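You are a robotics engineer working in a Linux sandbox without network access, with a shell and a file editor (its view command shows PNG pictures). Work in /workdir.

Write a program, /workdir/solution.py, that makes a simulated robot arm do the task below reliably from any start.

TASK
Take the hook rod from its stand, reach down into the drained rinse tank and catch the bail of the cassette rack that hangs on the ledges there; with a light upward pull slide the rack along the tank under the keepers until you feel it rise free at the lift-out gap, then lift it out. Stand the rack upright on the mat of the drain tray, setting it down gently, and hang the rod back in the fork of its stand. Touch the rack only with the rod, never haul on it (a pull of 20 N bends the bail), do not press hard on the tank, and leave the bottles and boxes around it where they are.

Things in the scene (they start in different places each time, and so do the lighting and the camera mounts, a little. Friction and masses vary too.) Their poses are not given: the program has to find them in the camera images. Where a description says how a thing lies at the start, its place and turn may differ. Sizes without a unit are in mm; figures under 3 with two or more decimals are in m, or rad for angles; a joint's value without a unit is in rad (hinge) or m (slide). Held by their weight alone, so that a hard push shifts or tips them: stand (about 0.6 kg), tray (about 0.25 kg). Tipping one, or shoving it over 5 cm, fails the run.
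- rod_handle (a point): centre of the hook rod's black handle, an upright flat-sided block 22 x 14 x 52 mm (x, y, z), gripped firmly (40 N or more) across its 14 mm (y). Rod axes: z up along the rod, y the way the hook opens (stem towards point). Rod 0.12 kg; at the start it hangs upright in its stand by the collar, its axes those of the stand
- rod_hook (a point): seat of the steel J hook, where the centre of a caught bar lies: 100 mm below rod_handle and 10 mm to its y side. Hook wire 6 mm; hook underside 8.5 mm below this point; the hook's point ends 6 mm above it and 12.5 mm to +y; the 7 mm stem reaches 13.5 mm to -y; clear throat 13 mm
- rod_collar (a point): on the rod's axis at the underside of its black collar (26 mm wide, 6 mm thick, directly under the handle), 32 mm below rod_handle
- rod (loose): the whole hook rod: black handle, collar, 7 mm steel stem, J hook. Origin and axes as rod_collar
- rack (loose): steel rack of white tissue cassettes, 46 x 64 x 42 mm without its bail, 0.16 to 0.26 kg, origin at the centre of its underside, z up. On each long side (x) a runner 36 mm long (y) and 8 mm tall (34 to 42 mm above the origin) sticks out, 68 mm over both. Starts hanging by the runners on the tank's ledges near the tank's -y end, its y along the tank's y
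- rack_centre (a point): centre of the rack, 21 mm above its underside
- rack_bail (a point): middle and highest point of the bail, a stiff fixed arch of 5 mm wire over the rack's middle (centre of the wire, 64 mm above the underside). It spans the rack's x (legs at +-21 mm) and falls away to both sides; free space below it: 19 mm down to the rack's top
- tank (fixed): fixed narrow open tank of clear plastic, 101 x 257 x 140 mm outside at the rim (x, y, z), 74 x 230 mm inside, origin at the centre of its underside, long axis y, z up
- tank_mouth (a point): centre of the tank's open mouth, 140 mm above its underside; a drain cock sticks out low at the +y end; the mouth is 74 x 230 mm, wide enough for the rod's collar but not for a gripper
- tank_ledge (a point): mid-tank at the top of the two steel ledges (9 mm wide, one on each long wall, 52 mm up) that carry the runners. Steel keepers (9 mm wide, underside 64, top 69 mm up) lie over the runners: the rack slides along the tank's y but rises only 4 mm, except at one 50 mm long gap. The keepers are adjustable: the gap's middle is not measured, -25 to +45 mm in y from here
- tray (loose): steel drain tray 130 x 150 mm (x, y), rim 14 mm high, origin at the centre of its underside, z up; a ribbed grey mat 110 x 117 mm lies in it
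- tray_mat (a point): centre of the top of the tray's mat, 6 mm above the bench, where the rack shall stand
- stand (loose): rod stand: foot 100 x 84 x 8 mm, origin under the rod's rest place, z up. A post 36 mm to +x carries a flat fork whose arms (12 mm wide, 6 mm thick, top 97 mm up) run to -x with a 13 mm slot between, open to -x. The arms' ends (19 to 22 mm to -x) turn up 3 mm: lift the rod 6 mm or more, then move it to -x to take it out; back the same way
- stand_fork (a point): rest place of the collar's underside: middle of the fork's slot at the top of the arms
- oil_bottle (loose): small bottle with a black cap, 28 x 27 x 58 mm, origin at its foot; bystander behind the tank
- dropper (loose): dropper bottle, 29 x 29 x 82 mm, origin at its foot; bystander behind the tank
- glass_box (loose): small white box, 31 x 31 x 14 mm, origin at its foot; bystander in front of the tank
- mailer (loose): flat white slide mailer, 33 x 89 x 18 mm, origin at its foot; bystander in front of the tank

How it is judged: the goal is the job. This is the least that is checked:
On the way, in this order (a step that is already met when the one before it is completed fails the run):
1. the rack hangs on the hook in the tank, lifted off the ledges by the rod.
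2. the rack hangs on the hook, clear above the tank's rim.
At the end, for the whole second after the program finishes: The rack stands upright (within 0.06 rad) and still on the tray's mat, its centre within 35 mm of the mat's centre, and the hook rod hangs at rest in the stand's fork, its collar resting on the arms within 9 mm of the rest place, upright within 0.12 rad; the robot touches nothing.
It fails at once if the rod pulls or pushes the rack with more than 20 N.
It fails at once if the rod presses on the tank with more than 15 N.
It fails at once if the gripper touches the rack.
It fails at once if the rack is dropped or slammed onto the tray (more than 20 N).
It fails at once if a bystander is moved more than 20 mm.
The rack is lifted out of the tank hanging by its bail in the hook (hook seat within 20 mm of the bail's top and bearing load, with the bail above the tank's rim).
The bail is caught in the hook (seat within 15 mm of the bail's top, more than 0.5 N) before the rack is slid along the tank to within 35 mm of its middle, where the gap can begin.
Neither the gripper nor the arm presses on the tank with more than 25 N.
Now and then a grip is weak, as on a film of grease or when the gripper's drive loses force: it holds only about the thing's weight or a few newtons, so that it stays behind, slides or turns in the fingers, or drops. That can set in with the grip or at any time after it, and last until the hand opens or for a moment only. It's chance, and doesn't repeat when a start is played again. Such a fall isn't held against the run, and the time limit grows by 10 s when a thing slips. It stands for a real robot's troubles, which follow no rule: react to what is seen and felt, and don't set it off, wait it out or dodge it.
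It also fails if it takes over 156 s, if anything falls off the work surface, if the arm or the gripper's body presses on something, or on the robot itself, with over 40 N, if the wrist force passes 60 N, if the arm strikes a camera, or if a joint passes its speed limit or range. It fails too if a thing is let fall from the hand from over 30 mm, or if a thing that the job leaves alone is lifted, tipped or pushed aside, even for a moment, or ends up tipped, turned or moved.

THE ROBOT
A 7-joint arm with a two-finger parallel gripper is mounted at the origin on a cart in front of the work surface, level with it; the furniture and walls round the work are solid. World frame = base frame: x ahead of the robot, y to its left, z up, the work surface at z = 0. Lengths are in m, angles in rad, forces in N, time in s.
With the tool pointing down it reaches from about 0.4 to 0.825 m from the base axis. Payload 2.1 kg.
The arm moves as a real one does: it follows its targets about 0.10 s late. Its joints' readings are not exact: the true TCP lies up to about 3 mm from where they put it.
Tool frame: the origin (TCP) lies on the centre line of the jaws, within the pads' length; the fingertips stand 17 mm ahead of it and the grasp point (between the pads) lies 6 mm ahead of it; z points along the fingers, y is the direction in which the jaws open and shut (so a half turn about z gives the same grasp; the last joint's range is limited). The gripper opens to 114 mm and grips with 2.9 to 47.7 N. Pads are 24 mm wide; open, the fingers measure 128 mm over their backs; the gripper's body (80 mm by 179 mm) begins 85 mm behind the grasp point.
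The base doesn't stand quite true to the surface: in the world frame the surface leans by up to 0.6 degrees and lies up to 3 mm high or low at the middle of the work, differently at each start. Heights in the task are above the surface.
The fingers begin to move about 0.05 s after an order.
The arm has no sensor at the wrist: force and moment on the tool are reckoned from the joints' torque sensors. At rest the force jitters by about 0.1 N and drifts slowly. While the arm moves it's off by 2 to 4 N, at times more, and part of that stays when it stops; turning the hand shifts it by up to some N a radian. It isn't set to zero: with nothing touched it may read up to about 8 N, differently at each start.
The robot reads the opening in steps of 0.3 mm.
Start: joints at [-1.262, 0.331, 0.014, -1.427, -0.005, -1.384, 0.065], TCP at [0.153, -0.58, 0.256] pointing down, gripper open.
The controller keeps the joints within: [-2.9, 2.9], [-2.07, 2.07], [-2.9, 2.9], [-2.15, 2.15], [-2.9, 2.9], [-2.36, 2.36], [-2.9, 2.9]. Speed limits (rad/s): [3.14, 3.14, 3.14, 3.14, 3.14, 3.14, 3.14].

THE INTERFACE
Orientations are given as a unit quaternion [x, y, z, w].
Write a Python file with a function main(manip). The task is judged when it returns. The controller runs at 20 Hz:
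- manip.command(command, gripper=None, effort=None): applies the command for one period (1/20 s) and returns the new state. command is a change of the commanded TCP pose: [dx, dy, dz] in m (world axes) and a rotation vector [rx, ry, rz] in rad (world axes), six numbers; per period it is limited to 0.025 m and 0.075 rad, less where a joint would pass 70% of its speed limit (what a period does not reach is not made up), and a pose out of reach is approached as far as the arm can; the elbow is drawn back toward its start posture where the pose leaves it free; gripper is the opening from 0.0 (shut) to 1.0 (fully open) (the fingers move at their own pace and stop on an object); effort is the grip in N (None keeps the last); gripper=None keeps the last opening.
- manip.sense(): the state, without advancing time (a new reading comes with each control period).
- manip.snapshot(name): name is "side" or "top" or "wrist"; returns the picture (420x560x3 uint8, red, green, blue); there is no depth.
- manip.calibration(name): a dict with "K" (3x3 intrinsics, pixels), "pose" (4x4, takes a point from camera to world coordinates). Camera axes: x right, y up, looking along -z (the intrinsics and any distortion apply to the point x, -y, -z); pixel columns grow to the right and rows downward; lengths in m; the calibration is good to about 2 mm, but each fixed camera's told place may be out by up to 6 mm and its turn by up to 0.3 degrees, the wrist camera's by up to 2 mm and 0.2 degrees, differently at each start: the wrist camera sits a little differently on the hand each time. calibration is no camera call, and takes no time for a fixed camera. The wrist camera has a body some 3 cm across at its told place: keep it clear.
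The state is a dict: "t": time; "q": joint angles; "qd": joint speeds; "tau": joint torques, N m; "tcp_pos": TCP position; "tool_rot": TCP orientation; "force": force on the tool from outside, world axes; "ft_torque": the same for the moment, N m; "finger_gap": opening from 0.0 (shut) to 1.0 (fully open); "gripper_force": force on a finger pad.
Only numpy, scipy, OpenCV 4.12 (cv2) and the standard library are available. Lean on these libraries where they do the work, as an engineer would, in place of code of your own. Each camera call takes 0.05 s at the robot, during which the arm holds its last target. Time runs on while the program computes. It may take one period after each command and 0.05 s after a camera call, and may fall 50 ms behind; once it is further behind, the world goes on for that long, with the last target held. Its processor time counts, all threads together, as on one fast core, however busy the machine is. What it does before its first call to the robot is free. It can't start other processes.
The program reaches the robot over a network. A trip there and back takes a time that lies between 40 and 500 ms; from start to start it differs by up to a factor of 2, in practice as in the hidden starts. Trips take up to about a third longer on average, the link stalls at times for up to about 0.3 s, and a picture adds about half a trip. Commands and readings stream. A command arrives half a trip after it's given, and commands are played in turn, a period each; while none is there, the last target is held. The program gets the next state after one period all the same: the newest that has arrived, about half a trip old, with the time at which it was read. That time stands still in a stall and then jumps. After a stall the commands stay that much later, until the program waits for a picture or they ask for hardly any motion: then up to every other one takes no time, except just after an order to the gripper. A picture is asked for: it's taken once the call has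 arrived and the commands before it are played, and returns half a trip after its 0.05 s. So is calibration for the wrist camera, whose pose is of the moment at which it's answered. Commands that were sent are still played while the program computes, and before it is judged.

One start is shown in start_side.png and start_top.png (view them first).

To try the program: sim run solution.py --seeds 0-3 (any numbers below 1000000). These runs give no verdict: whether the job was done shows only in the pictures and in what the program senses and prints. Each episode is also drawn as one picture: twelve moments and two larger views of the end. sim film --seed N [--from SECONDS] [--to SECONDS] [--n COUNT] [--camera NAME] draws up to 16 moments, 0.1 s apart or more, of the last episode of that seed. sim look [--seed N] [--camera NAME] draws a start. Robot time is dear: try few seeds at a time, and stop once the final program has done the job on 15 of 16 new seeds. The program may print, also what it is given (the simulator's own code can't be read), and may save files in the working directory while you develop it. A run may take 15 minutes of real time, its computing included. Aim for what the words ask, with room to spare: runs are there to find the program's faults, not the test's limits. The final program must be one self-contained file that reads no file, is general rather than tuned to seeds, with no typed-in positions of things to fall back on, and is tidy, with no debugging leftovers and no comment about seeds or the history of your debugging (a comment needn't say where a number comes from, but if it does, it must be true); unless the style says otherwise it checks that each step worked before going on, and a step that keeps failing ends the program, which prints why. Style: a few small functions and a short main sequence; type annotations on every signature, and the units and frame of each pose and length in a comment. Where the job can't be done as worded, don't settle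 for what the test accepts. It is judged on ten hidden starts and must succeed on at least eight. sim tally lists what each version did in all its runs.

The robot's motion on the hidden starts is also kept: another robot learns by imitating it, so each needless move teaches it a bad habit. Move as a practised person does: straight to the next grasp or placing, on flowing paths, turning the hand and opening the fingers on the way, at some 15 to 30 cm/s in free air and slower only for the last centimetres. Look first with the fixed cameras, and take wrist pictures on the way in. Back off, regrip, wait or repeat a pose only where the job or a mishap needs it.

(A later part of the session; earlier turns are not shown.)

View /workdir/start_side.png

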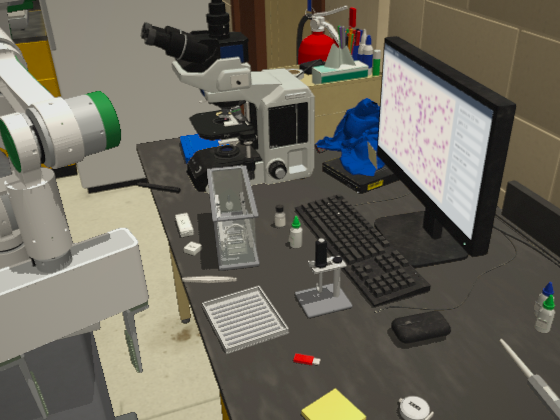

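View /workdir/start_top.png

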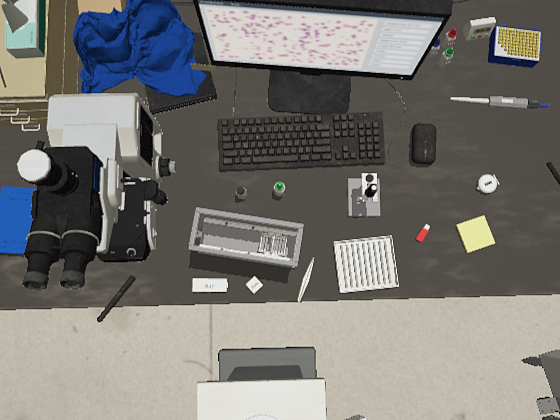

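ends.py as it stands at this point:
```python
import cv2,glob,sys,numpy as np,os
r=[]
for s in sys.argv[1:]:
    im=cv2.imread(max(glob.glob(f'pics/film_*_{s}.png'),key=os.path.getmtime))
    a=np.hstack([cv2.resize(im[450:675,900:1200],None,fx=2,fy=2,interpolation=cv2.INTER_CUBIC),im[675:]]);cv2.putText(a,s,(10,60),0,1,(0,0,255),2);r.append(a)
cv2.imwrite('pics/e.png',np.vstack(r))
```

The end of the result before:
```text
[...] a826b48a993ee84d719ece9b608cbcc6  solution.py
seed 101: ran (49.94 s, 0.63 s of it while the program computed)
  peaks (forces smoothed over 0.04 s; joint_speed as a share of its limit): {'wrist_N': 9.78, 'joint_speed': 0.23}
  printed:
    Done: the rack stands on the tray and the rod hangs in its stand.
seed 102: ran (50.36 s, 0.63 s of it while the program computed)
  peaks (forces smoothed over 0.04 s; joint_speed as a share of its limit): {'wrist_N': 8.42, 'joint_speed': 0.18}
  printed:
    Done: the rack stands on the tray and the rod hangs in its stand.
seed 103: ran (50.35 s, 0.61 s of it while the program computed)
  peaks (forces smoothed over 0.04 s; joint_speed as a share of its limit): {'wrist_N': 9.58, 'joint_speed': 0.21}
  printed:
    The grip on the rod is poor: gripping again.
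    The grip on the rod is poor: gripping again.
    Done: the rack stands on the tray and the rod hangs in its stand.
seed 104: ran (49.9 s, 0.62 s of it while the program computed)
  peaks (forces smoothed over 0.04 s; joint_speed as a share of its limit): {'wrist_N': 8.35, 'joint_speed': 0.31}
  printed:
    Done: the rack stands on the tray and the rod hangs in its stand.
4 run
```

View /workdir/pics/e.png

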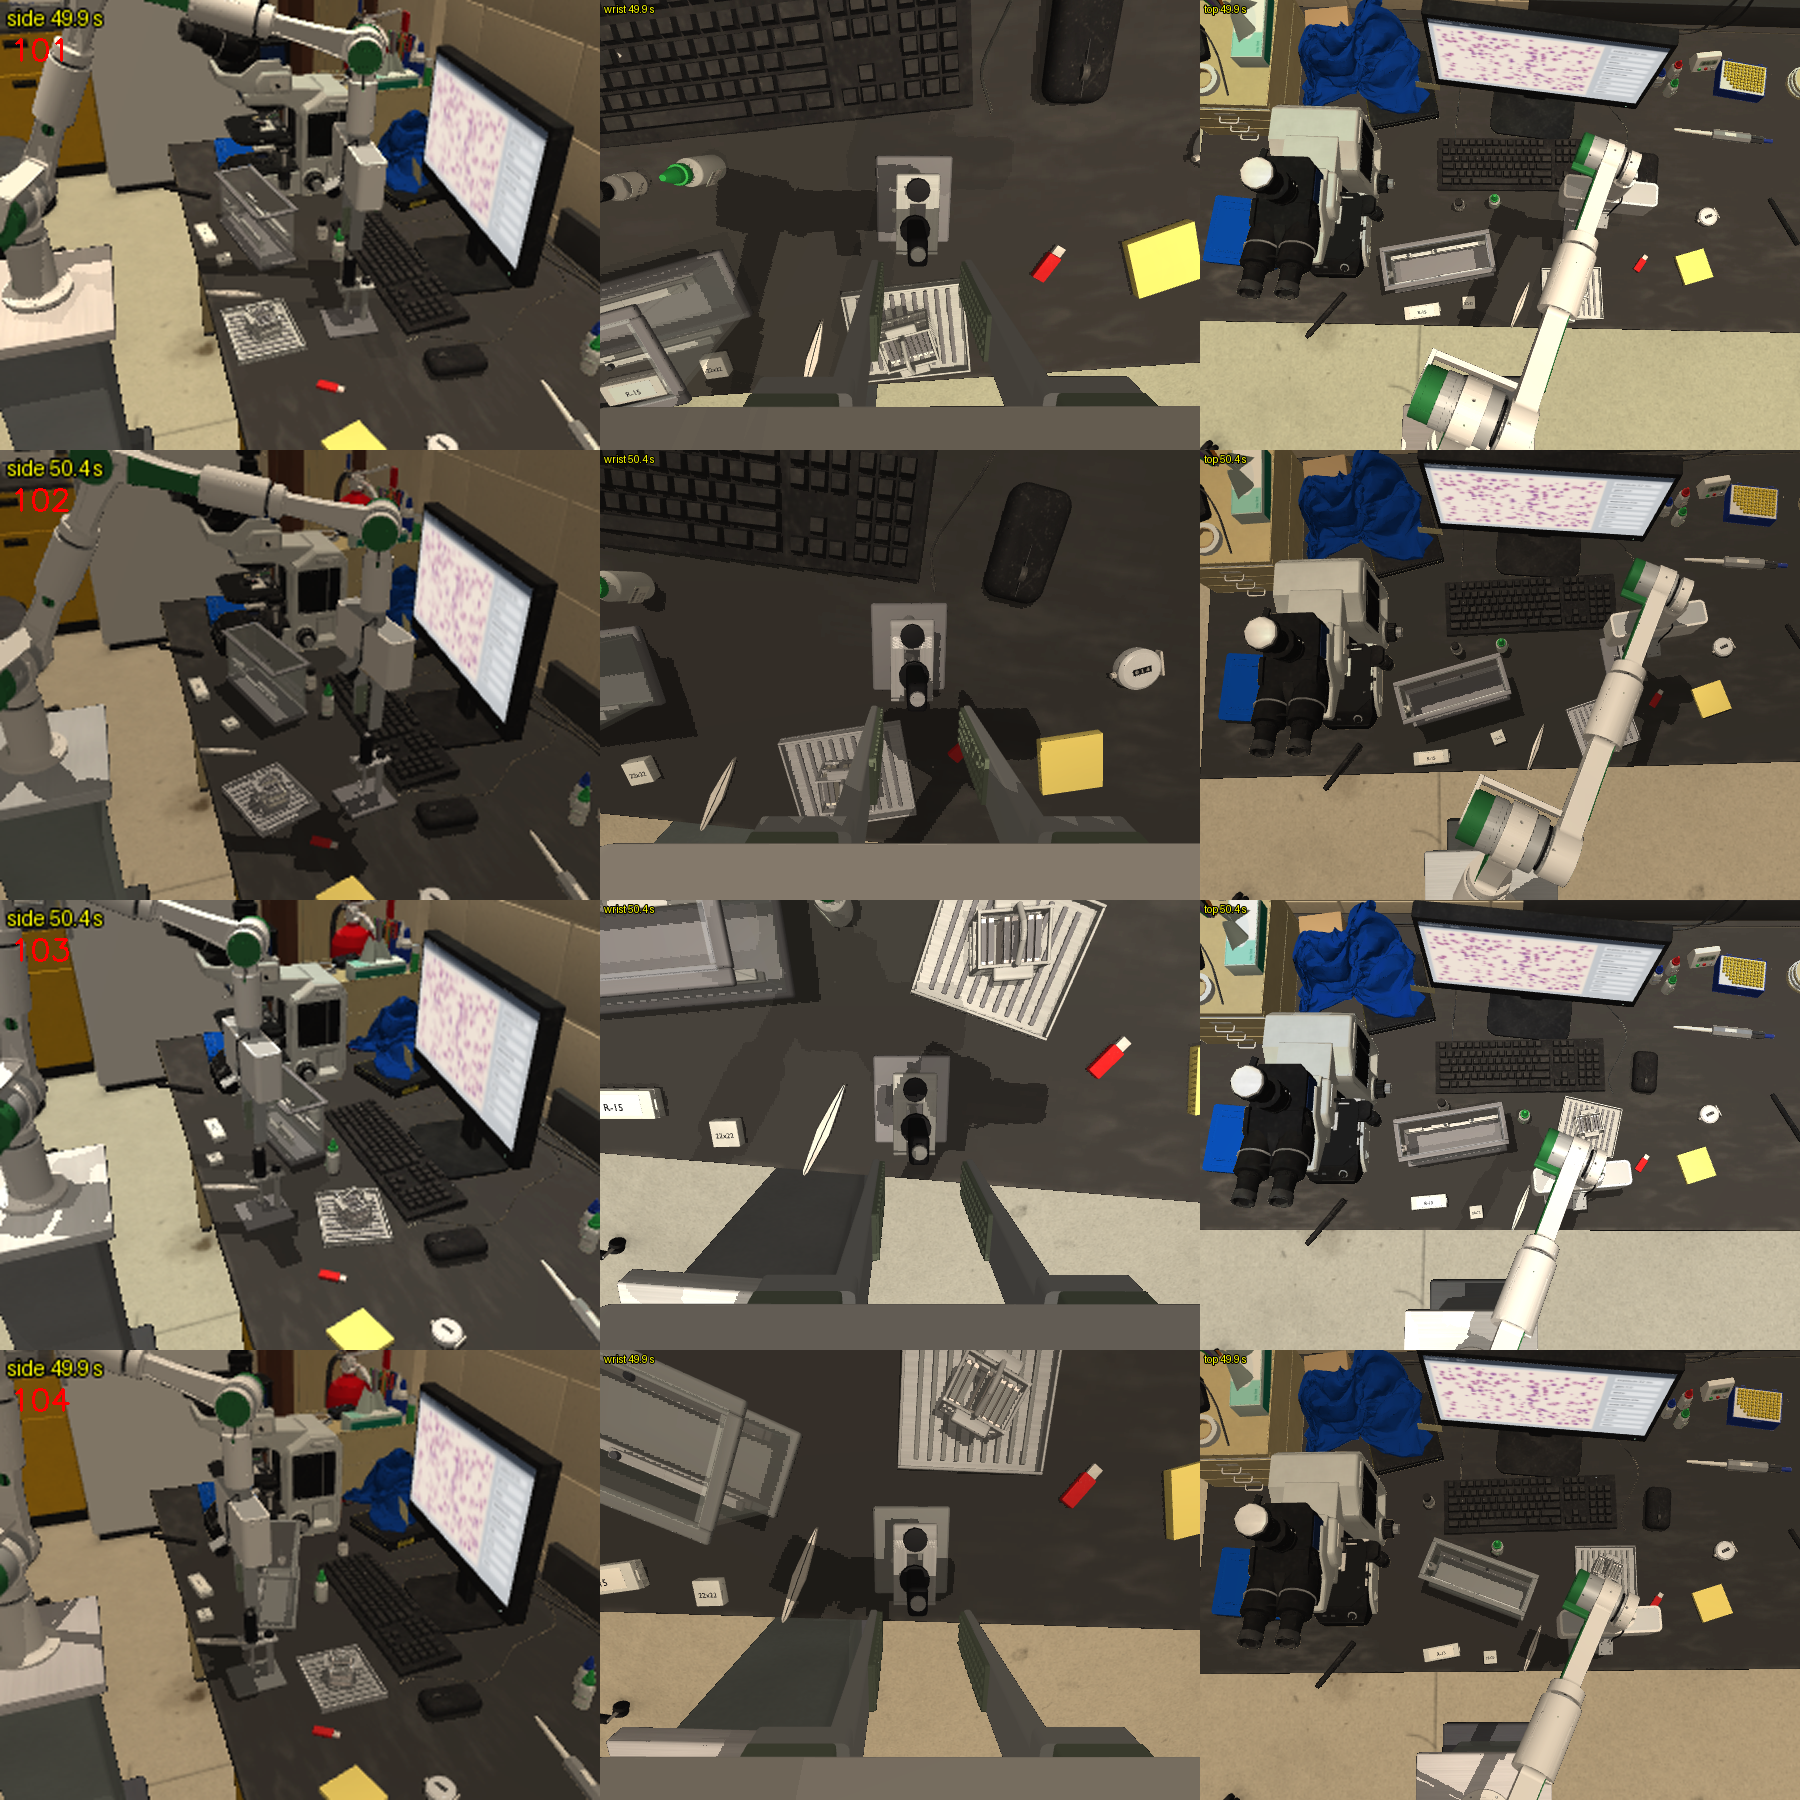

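```bash
cd /workdir && sim run solution.py --seeds 105-108 | grep -v drawn; python3 ends.py 105 106 107 108
```

View /workdir/pics/e.png

```text
seed 105: ran (44.68 s, 0.68 s of it while the program computed)
  peaks (forces smoothed over 0.04 s; joint_speed as a share of its limit): {'wrist_N': 7.82, 'joint_speed': 0.2}
  printed:
    Done: the rack stands on the tray and the rod hangs in its stand.
seed 106: ran (42.27 s, 0.62 s of it while the program computed)
  peaks (forces smoothed over 0.04 s; joint_speed as a share of its limit): {'wrist_N': 10.16, 'joint_speed': 0.24}
  printed:
    Done: the rack stands on the tray and the rod hangs in its stand.
seed 107: ran (45.8 s, 0.6 s of it while the program computed)
  peaks (forces smoothed over 0.04 s; joint_speed as a share of its limit): {'wrist_N': 10.95, 'joint_speed': 0.21}
  printed:
    Done: the rack stands on the tray and the rod hangs in its stand.
seed 108: ran (41.73 s, 0.63 s of it while the program computed)
  peaks (forces smoothed over 0.04 s; joint_speed as a share of its limit): {'wrist_N': 9.46, 'joint_speed': 0.2}
  printed:
    Done: the rack stands on the tray and the rod hangs in its stand.
4 run
```

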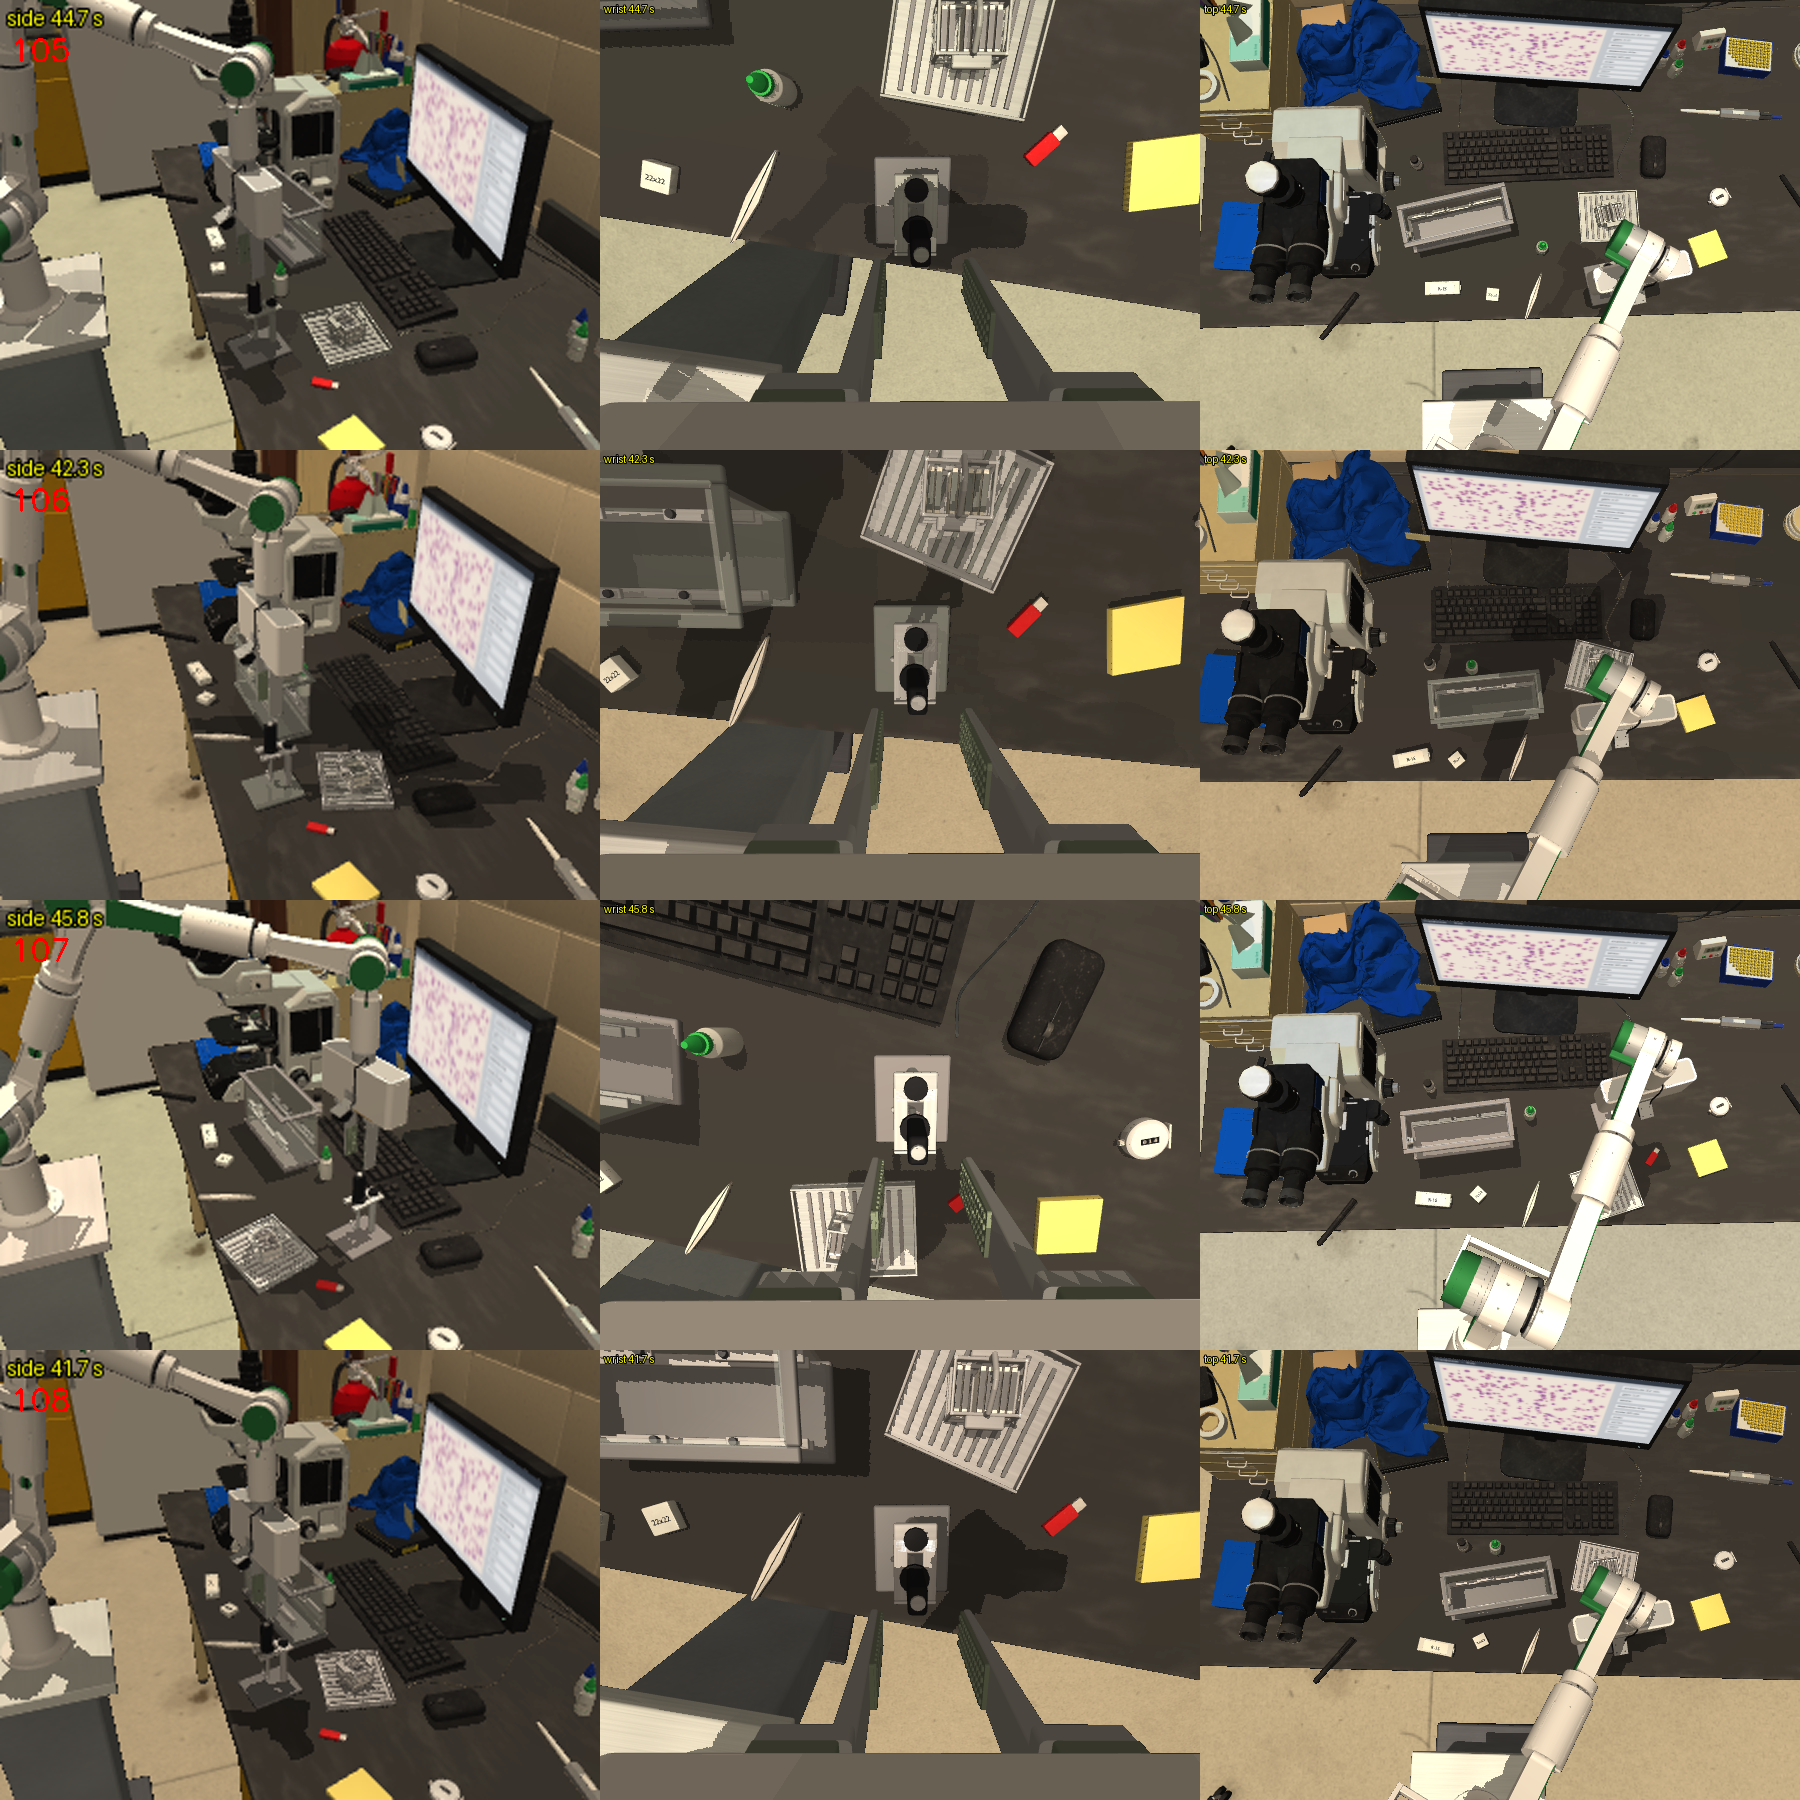

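```bash
cd /workdir && sim run solution.py --seeds 109-112 | grep -v drawn; python3 ends.py 109 110 111 112
```

View /workdir/pics/e.png

```text
seed 109: ran (44.48 s, 0.68 s of it while the program computed)
  peaks (forces smoothed over 0.04 s; joint_speed as a share of its limit): {'wrist_N': 8.49, 'joint_speed': 0.23}
  printed:
    Done: the rack stands on the tray and the rod hangs in its stand.
seed 110: ran (50.78 s, 0.64 s of it while the program computed)
  peaks (forces smoothed over 0.04 s; joint_speed as a share of its limit): {'wrist_N': 10.52, 'joint_speed': 0.18}
  printed:
    Done: the rack stands on the tray and the rod hangs in its stand.
seed 111: ran (43.79 s, 0.67 s of it while the program computed)
  peaks (forces smoothed over 0.04 s; joint_speed as a share of its limit): {'wrist_N': 13.16, 'joint_speed': 0.2}
  printed:
    Done: the rack stands on the tray and the rod hangs in its stand.
seed 112: ran (55.08 s, 0.64 s of it while the program computed)
  peaks (forces smoothed over 0.04 s; joint_speed as a share of its limit): {'wrist_N': 7.18, 'joint_speed': 0.2}
  printed:
    Done: the rack stands on the tray and the rod hangs in its stand.
4 run
```

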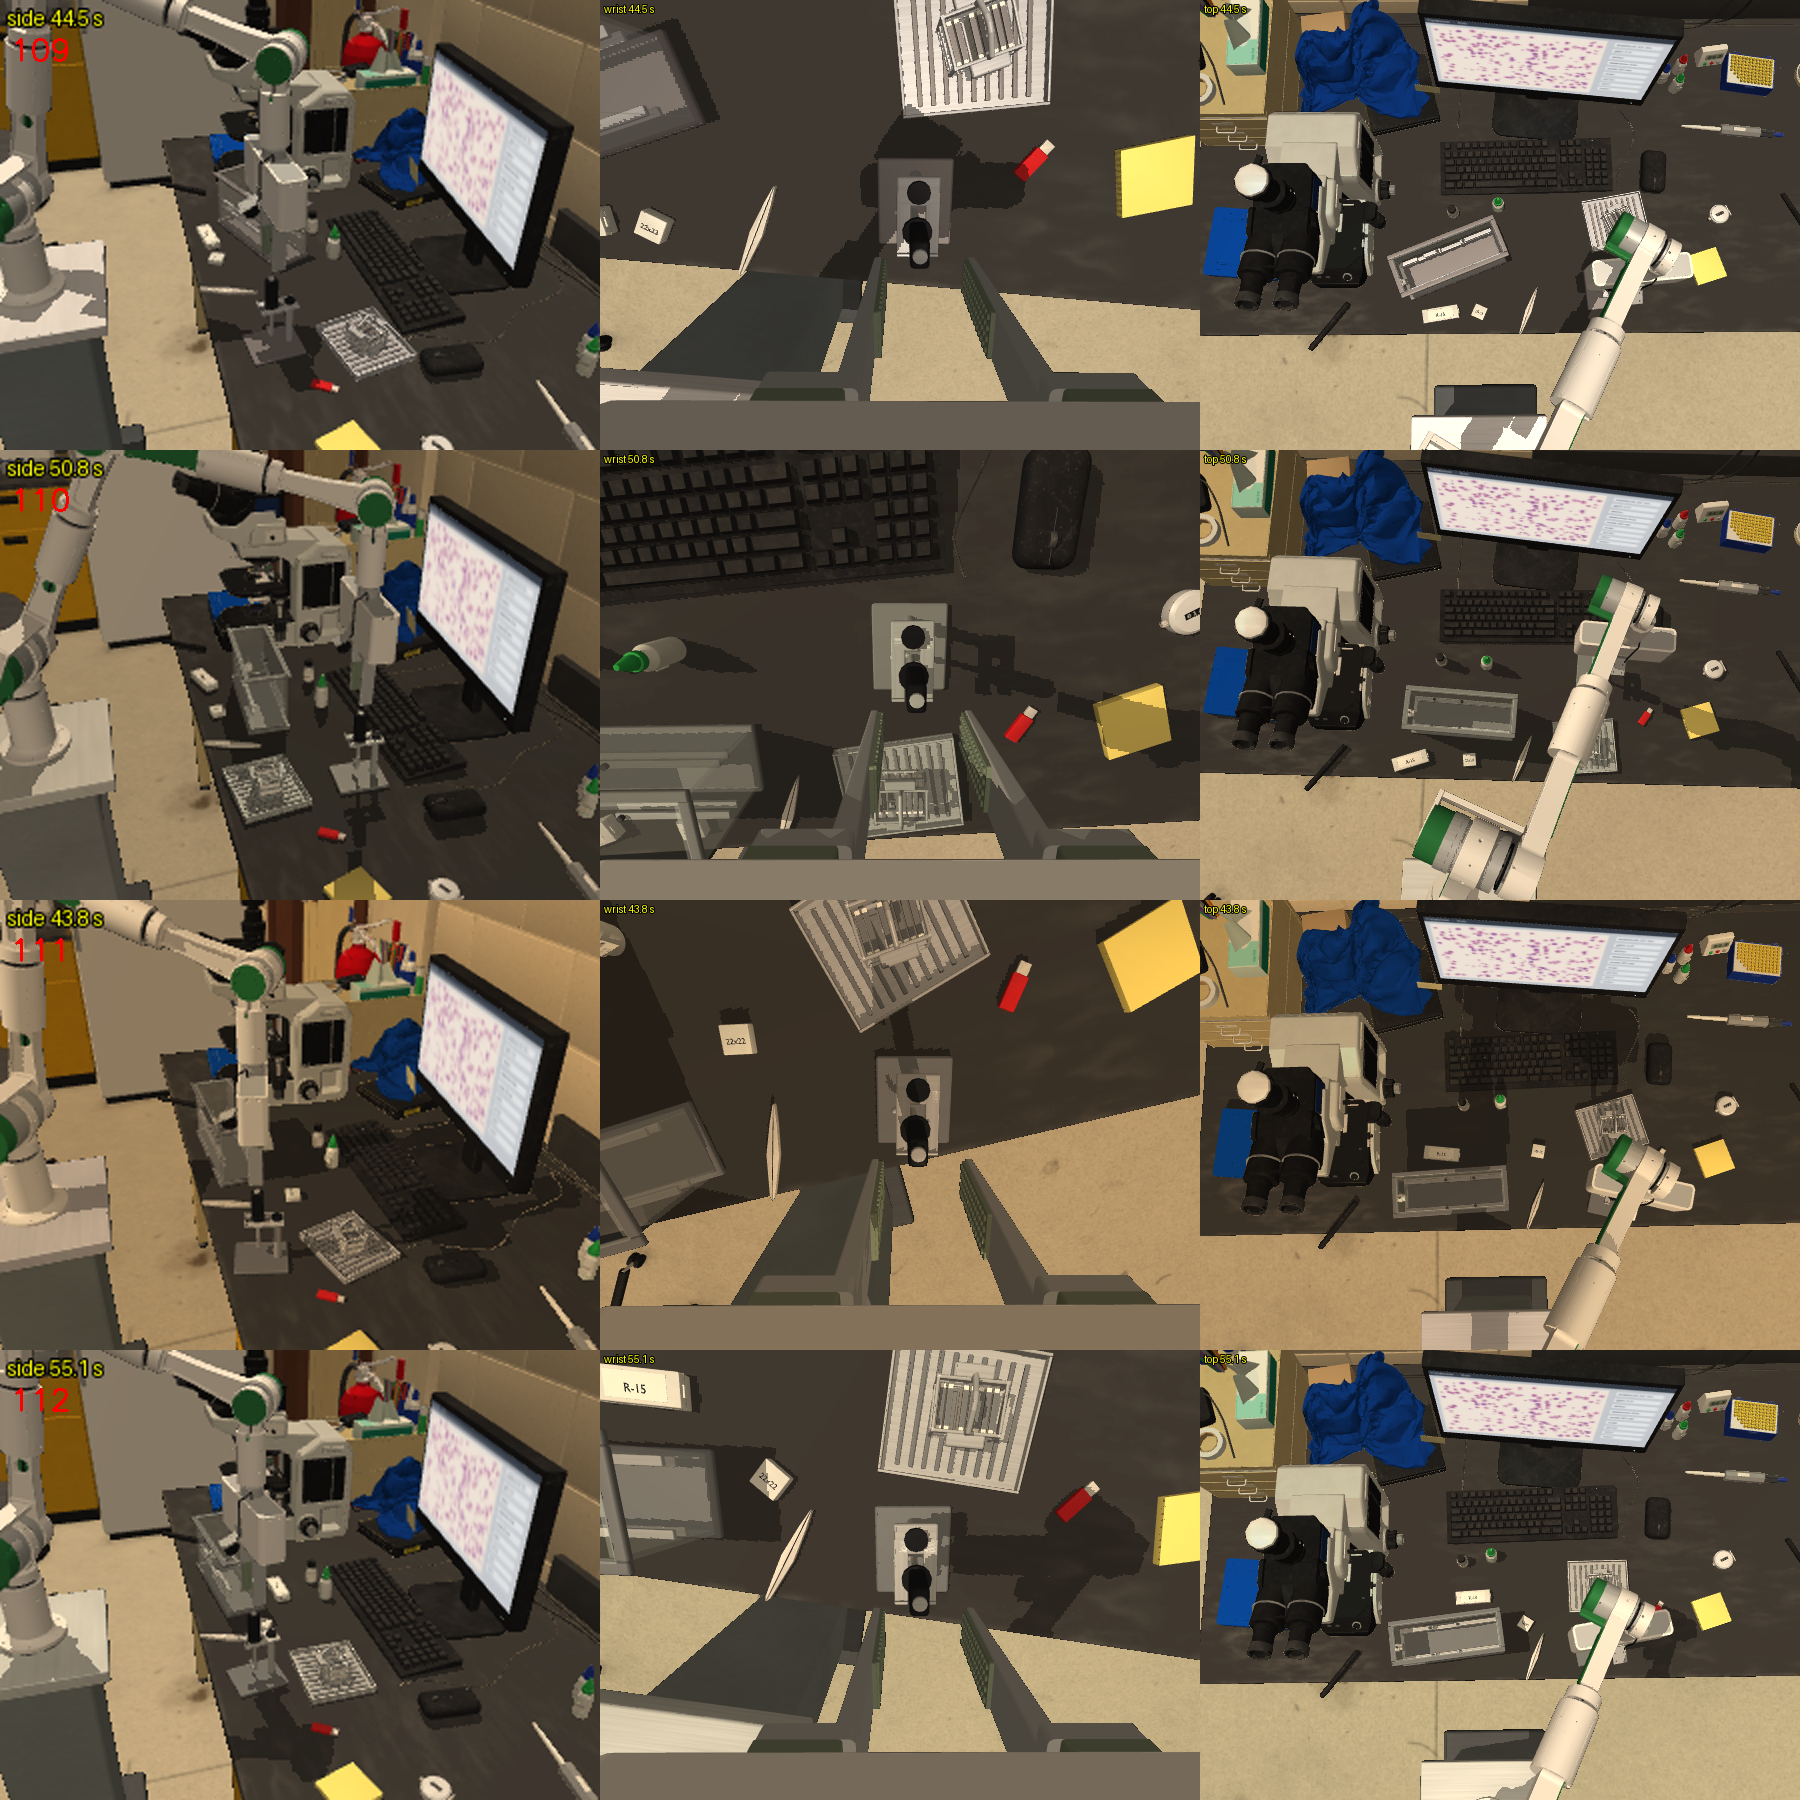

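```bash
cd /workdir && sim run solution.py --seeds 113-116 | grep -v drawn; python3 ends.py 113 114 115 116; sim look --seed 111 --camera top; sim look --seed 112 --camera top; sim tally | tail -30; md5sum solution.py
```

View /workdir/pics/e.png

```text
seed 113: ran (45.97 s, 0.65 s of it while the program computed)
  peaks (forces smoothed over 0.04 s; joint_speed as a share of its limit): {'wrist_N': 10.38, 'joint_speed': 0.29}
  printed:
    Done: the rack stands on the tray and the rod hangs in its stand.
seed 114: ran (51.43 s, 0.64 s of it while the program computed)
  peaks (forces smoothed over 0.04 s; joint_speed as a share of its limit): {'wrist_N': 11.16, 'joint_speed': 0.22}
  printed:
    The grip on the rod is poor: gripping again.
    Done: the rack stands on the tray and the rod hangs in its stand.
seed 115: ran (44.86 s, 0.66 s of it while the program computed)
  peaks (forces smoothed over 0.04 s; joint_speed as a share of its limit): {'wrist_N': 10.38, 'joint_speed': 0.28}
  printed:
    Done: the rack stands on the tray and the rod hangs in its stand.
seed 116: ran (46.12 s, 0.56 s of it while the program computed)
  peaks (forces smoothed over 0.04 s; joint_speed as a share of its limit): {'wrist_N': 8.47, 'joint_speed': 0.22}
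  printed:
    Done: the rack stands on the tray and the rod hangs in its stand.
4 run
picture: /workdir/pics/look_50.png
picture: /workdir/pics/look_51.png
versions 1-7: 8 runs
version 8, dev.py: 1 runs, on seeds 0; peak wrist force 14 N, highest fall 2 mm, largest shift of a thing to be left alone 0 mm
version 9, dev.py: 4 runs, on seeds 1-4; peak wrist force 52 N, highest fall 2 mm, largest shift of a thing to be left alone 0 mm
version 10, dev.py: 4 runs, on seeds 5-8; peak wrist force 14 N, highest fall 1 mm, largest shift of a thing to be left alone 0 mm
version 11, probe5.py: 1 runs, on seeds 7; peak wrist force 0 N, highest fall 0 mm, largest shift of a thing to be left alone 0 mm
version 12, dev.py: 4 runs, on seeds 9-12; peak wrist force 10 N, highest fall 2 mm, largest shift of a thing to be left alone 0 mm
version 13, dev.py: 6 runs, on seeds 13-18; peak wrist force 10 N, highest fall 1 mm, largest shift of a thing to be left alone 0 mm
version 14, dev.py: 1 runs, on seeds 19; peak wrist force 10 N, highest fall 1 mm, largest shift of a thing to be left alone 0 mm
version 15, dev.py: 2 runs, on seeds 19-20; peak wrist force 14 N, highest fall 1 mm, largest shift of a thing to be left alone 0 mm
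version 16, solution.py: 4 runs, on seeds 21-24; peak wrist force 12 N, highest fall 1 mm, largest shift of a thing to be left alone 0 mm
version 17, dev.py: 1 runs, on seeds 23; peak wrist force 9 N, highest fall 1 mm, largest shift of a thing to be left alone 0 mm
version 18, dev.py: 4 runs, on seeds 25-28; peak wrist force 13 N, highest fall 1 mm, largest shift of a thing to be left alone 0 mm
version 19, solution.py as it stands: 16 runs, on seeds 101-116; peak wrist force 13 N, highest fall 2 mm, largest shift of a thing to be left alone 0 mm
a826b48a993ee84d719ece9b608cbcc6  solution.py
```

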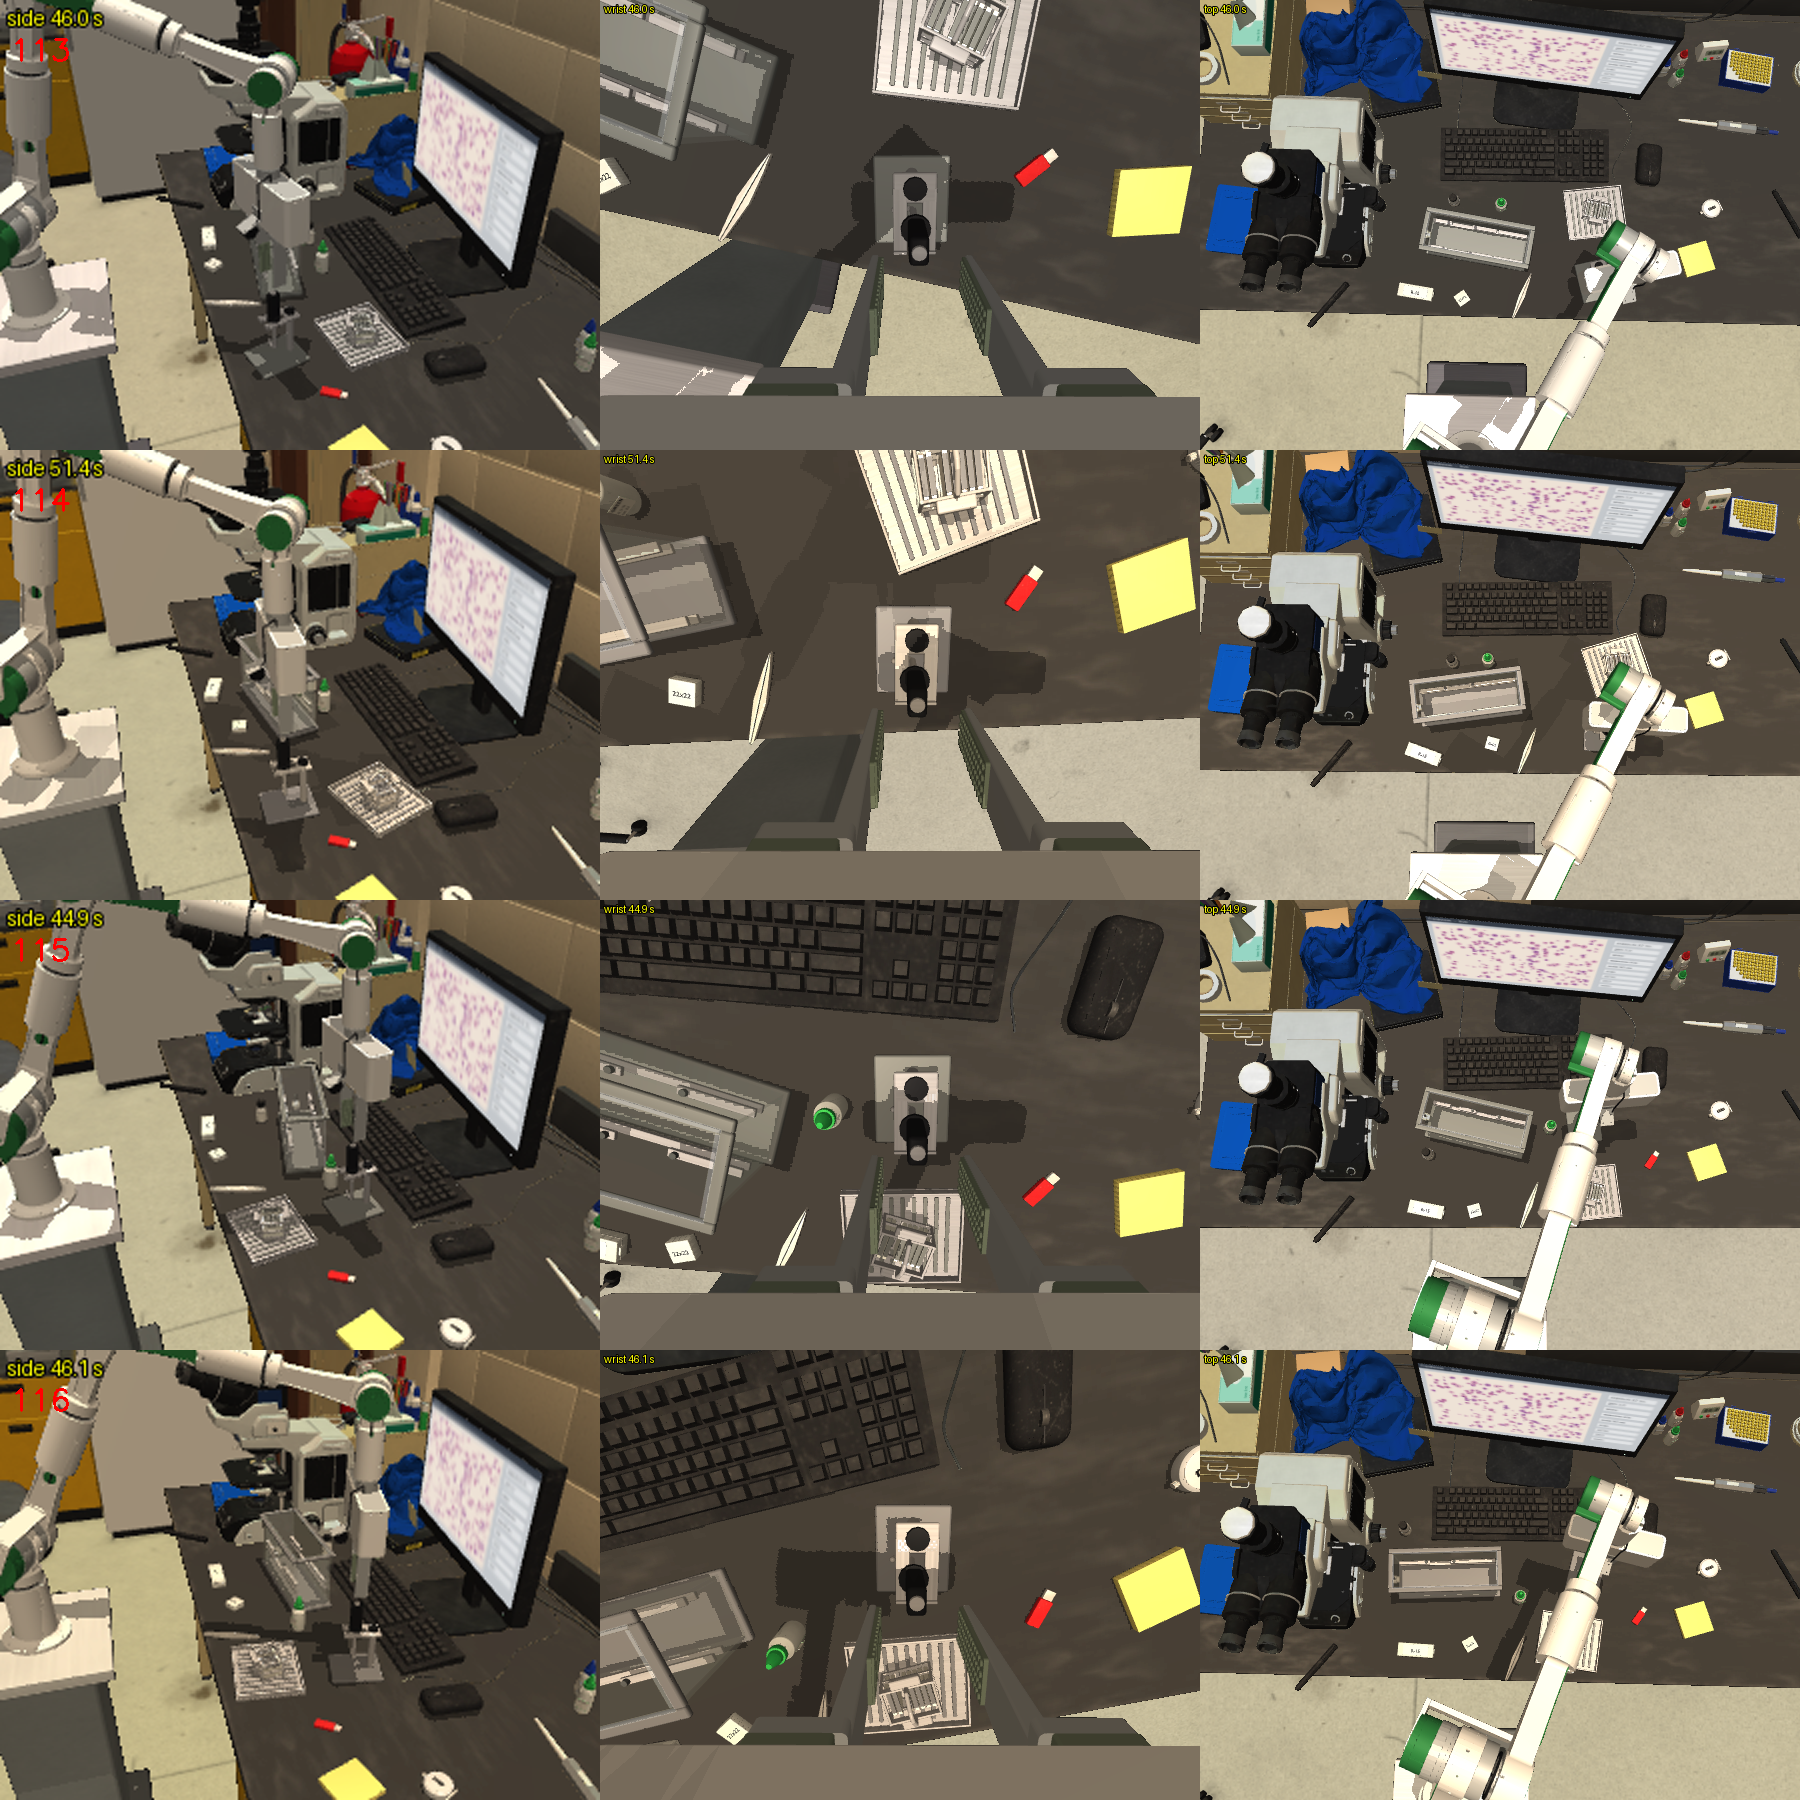

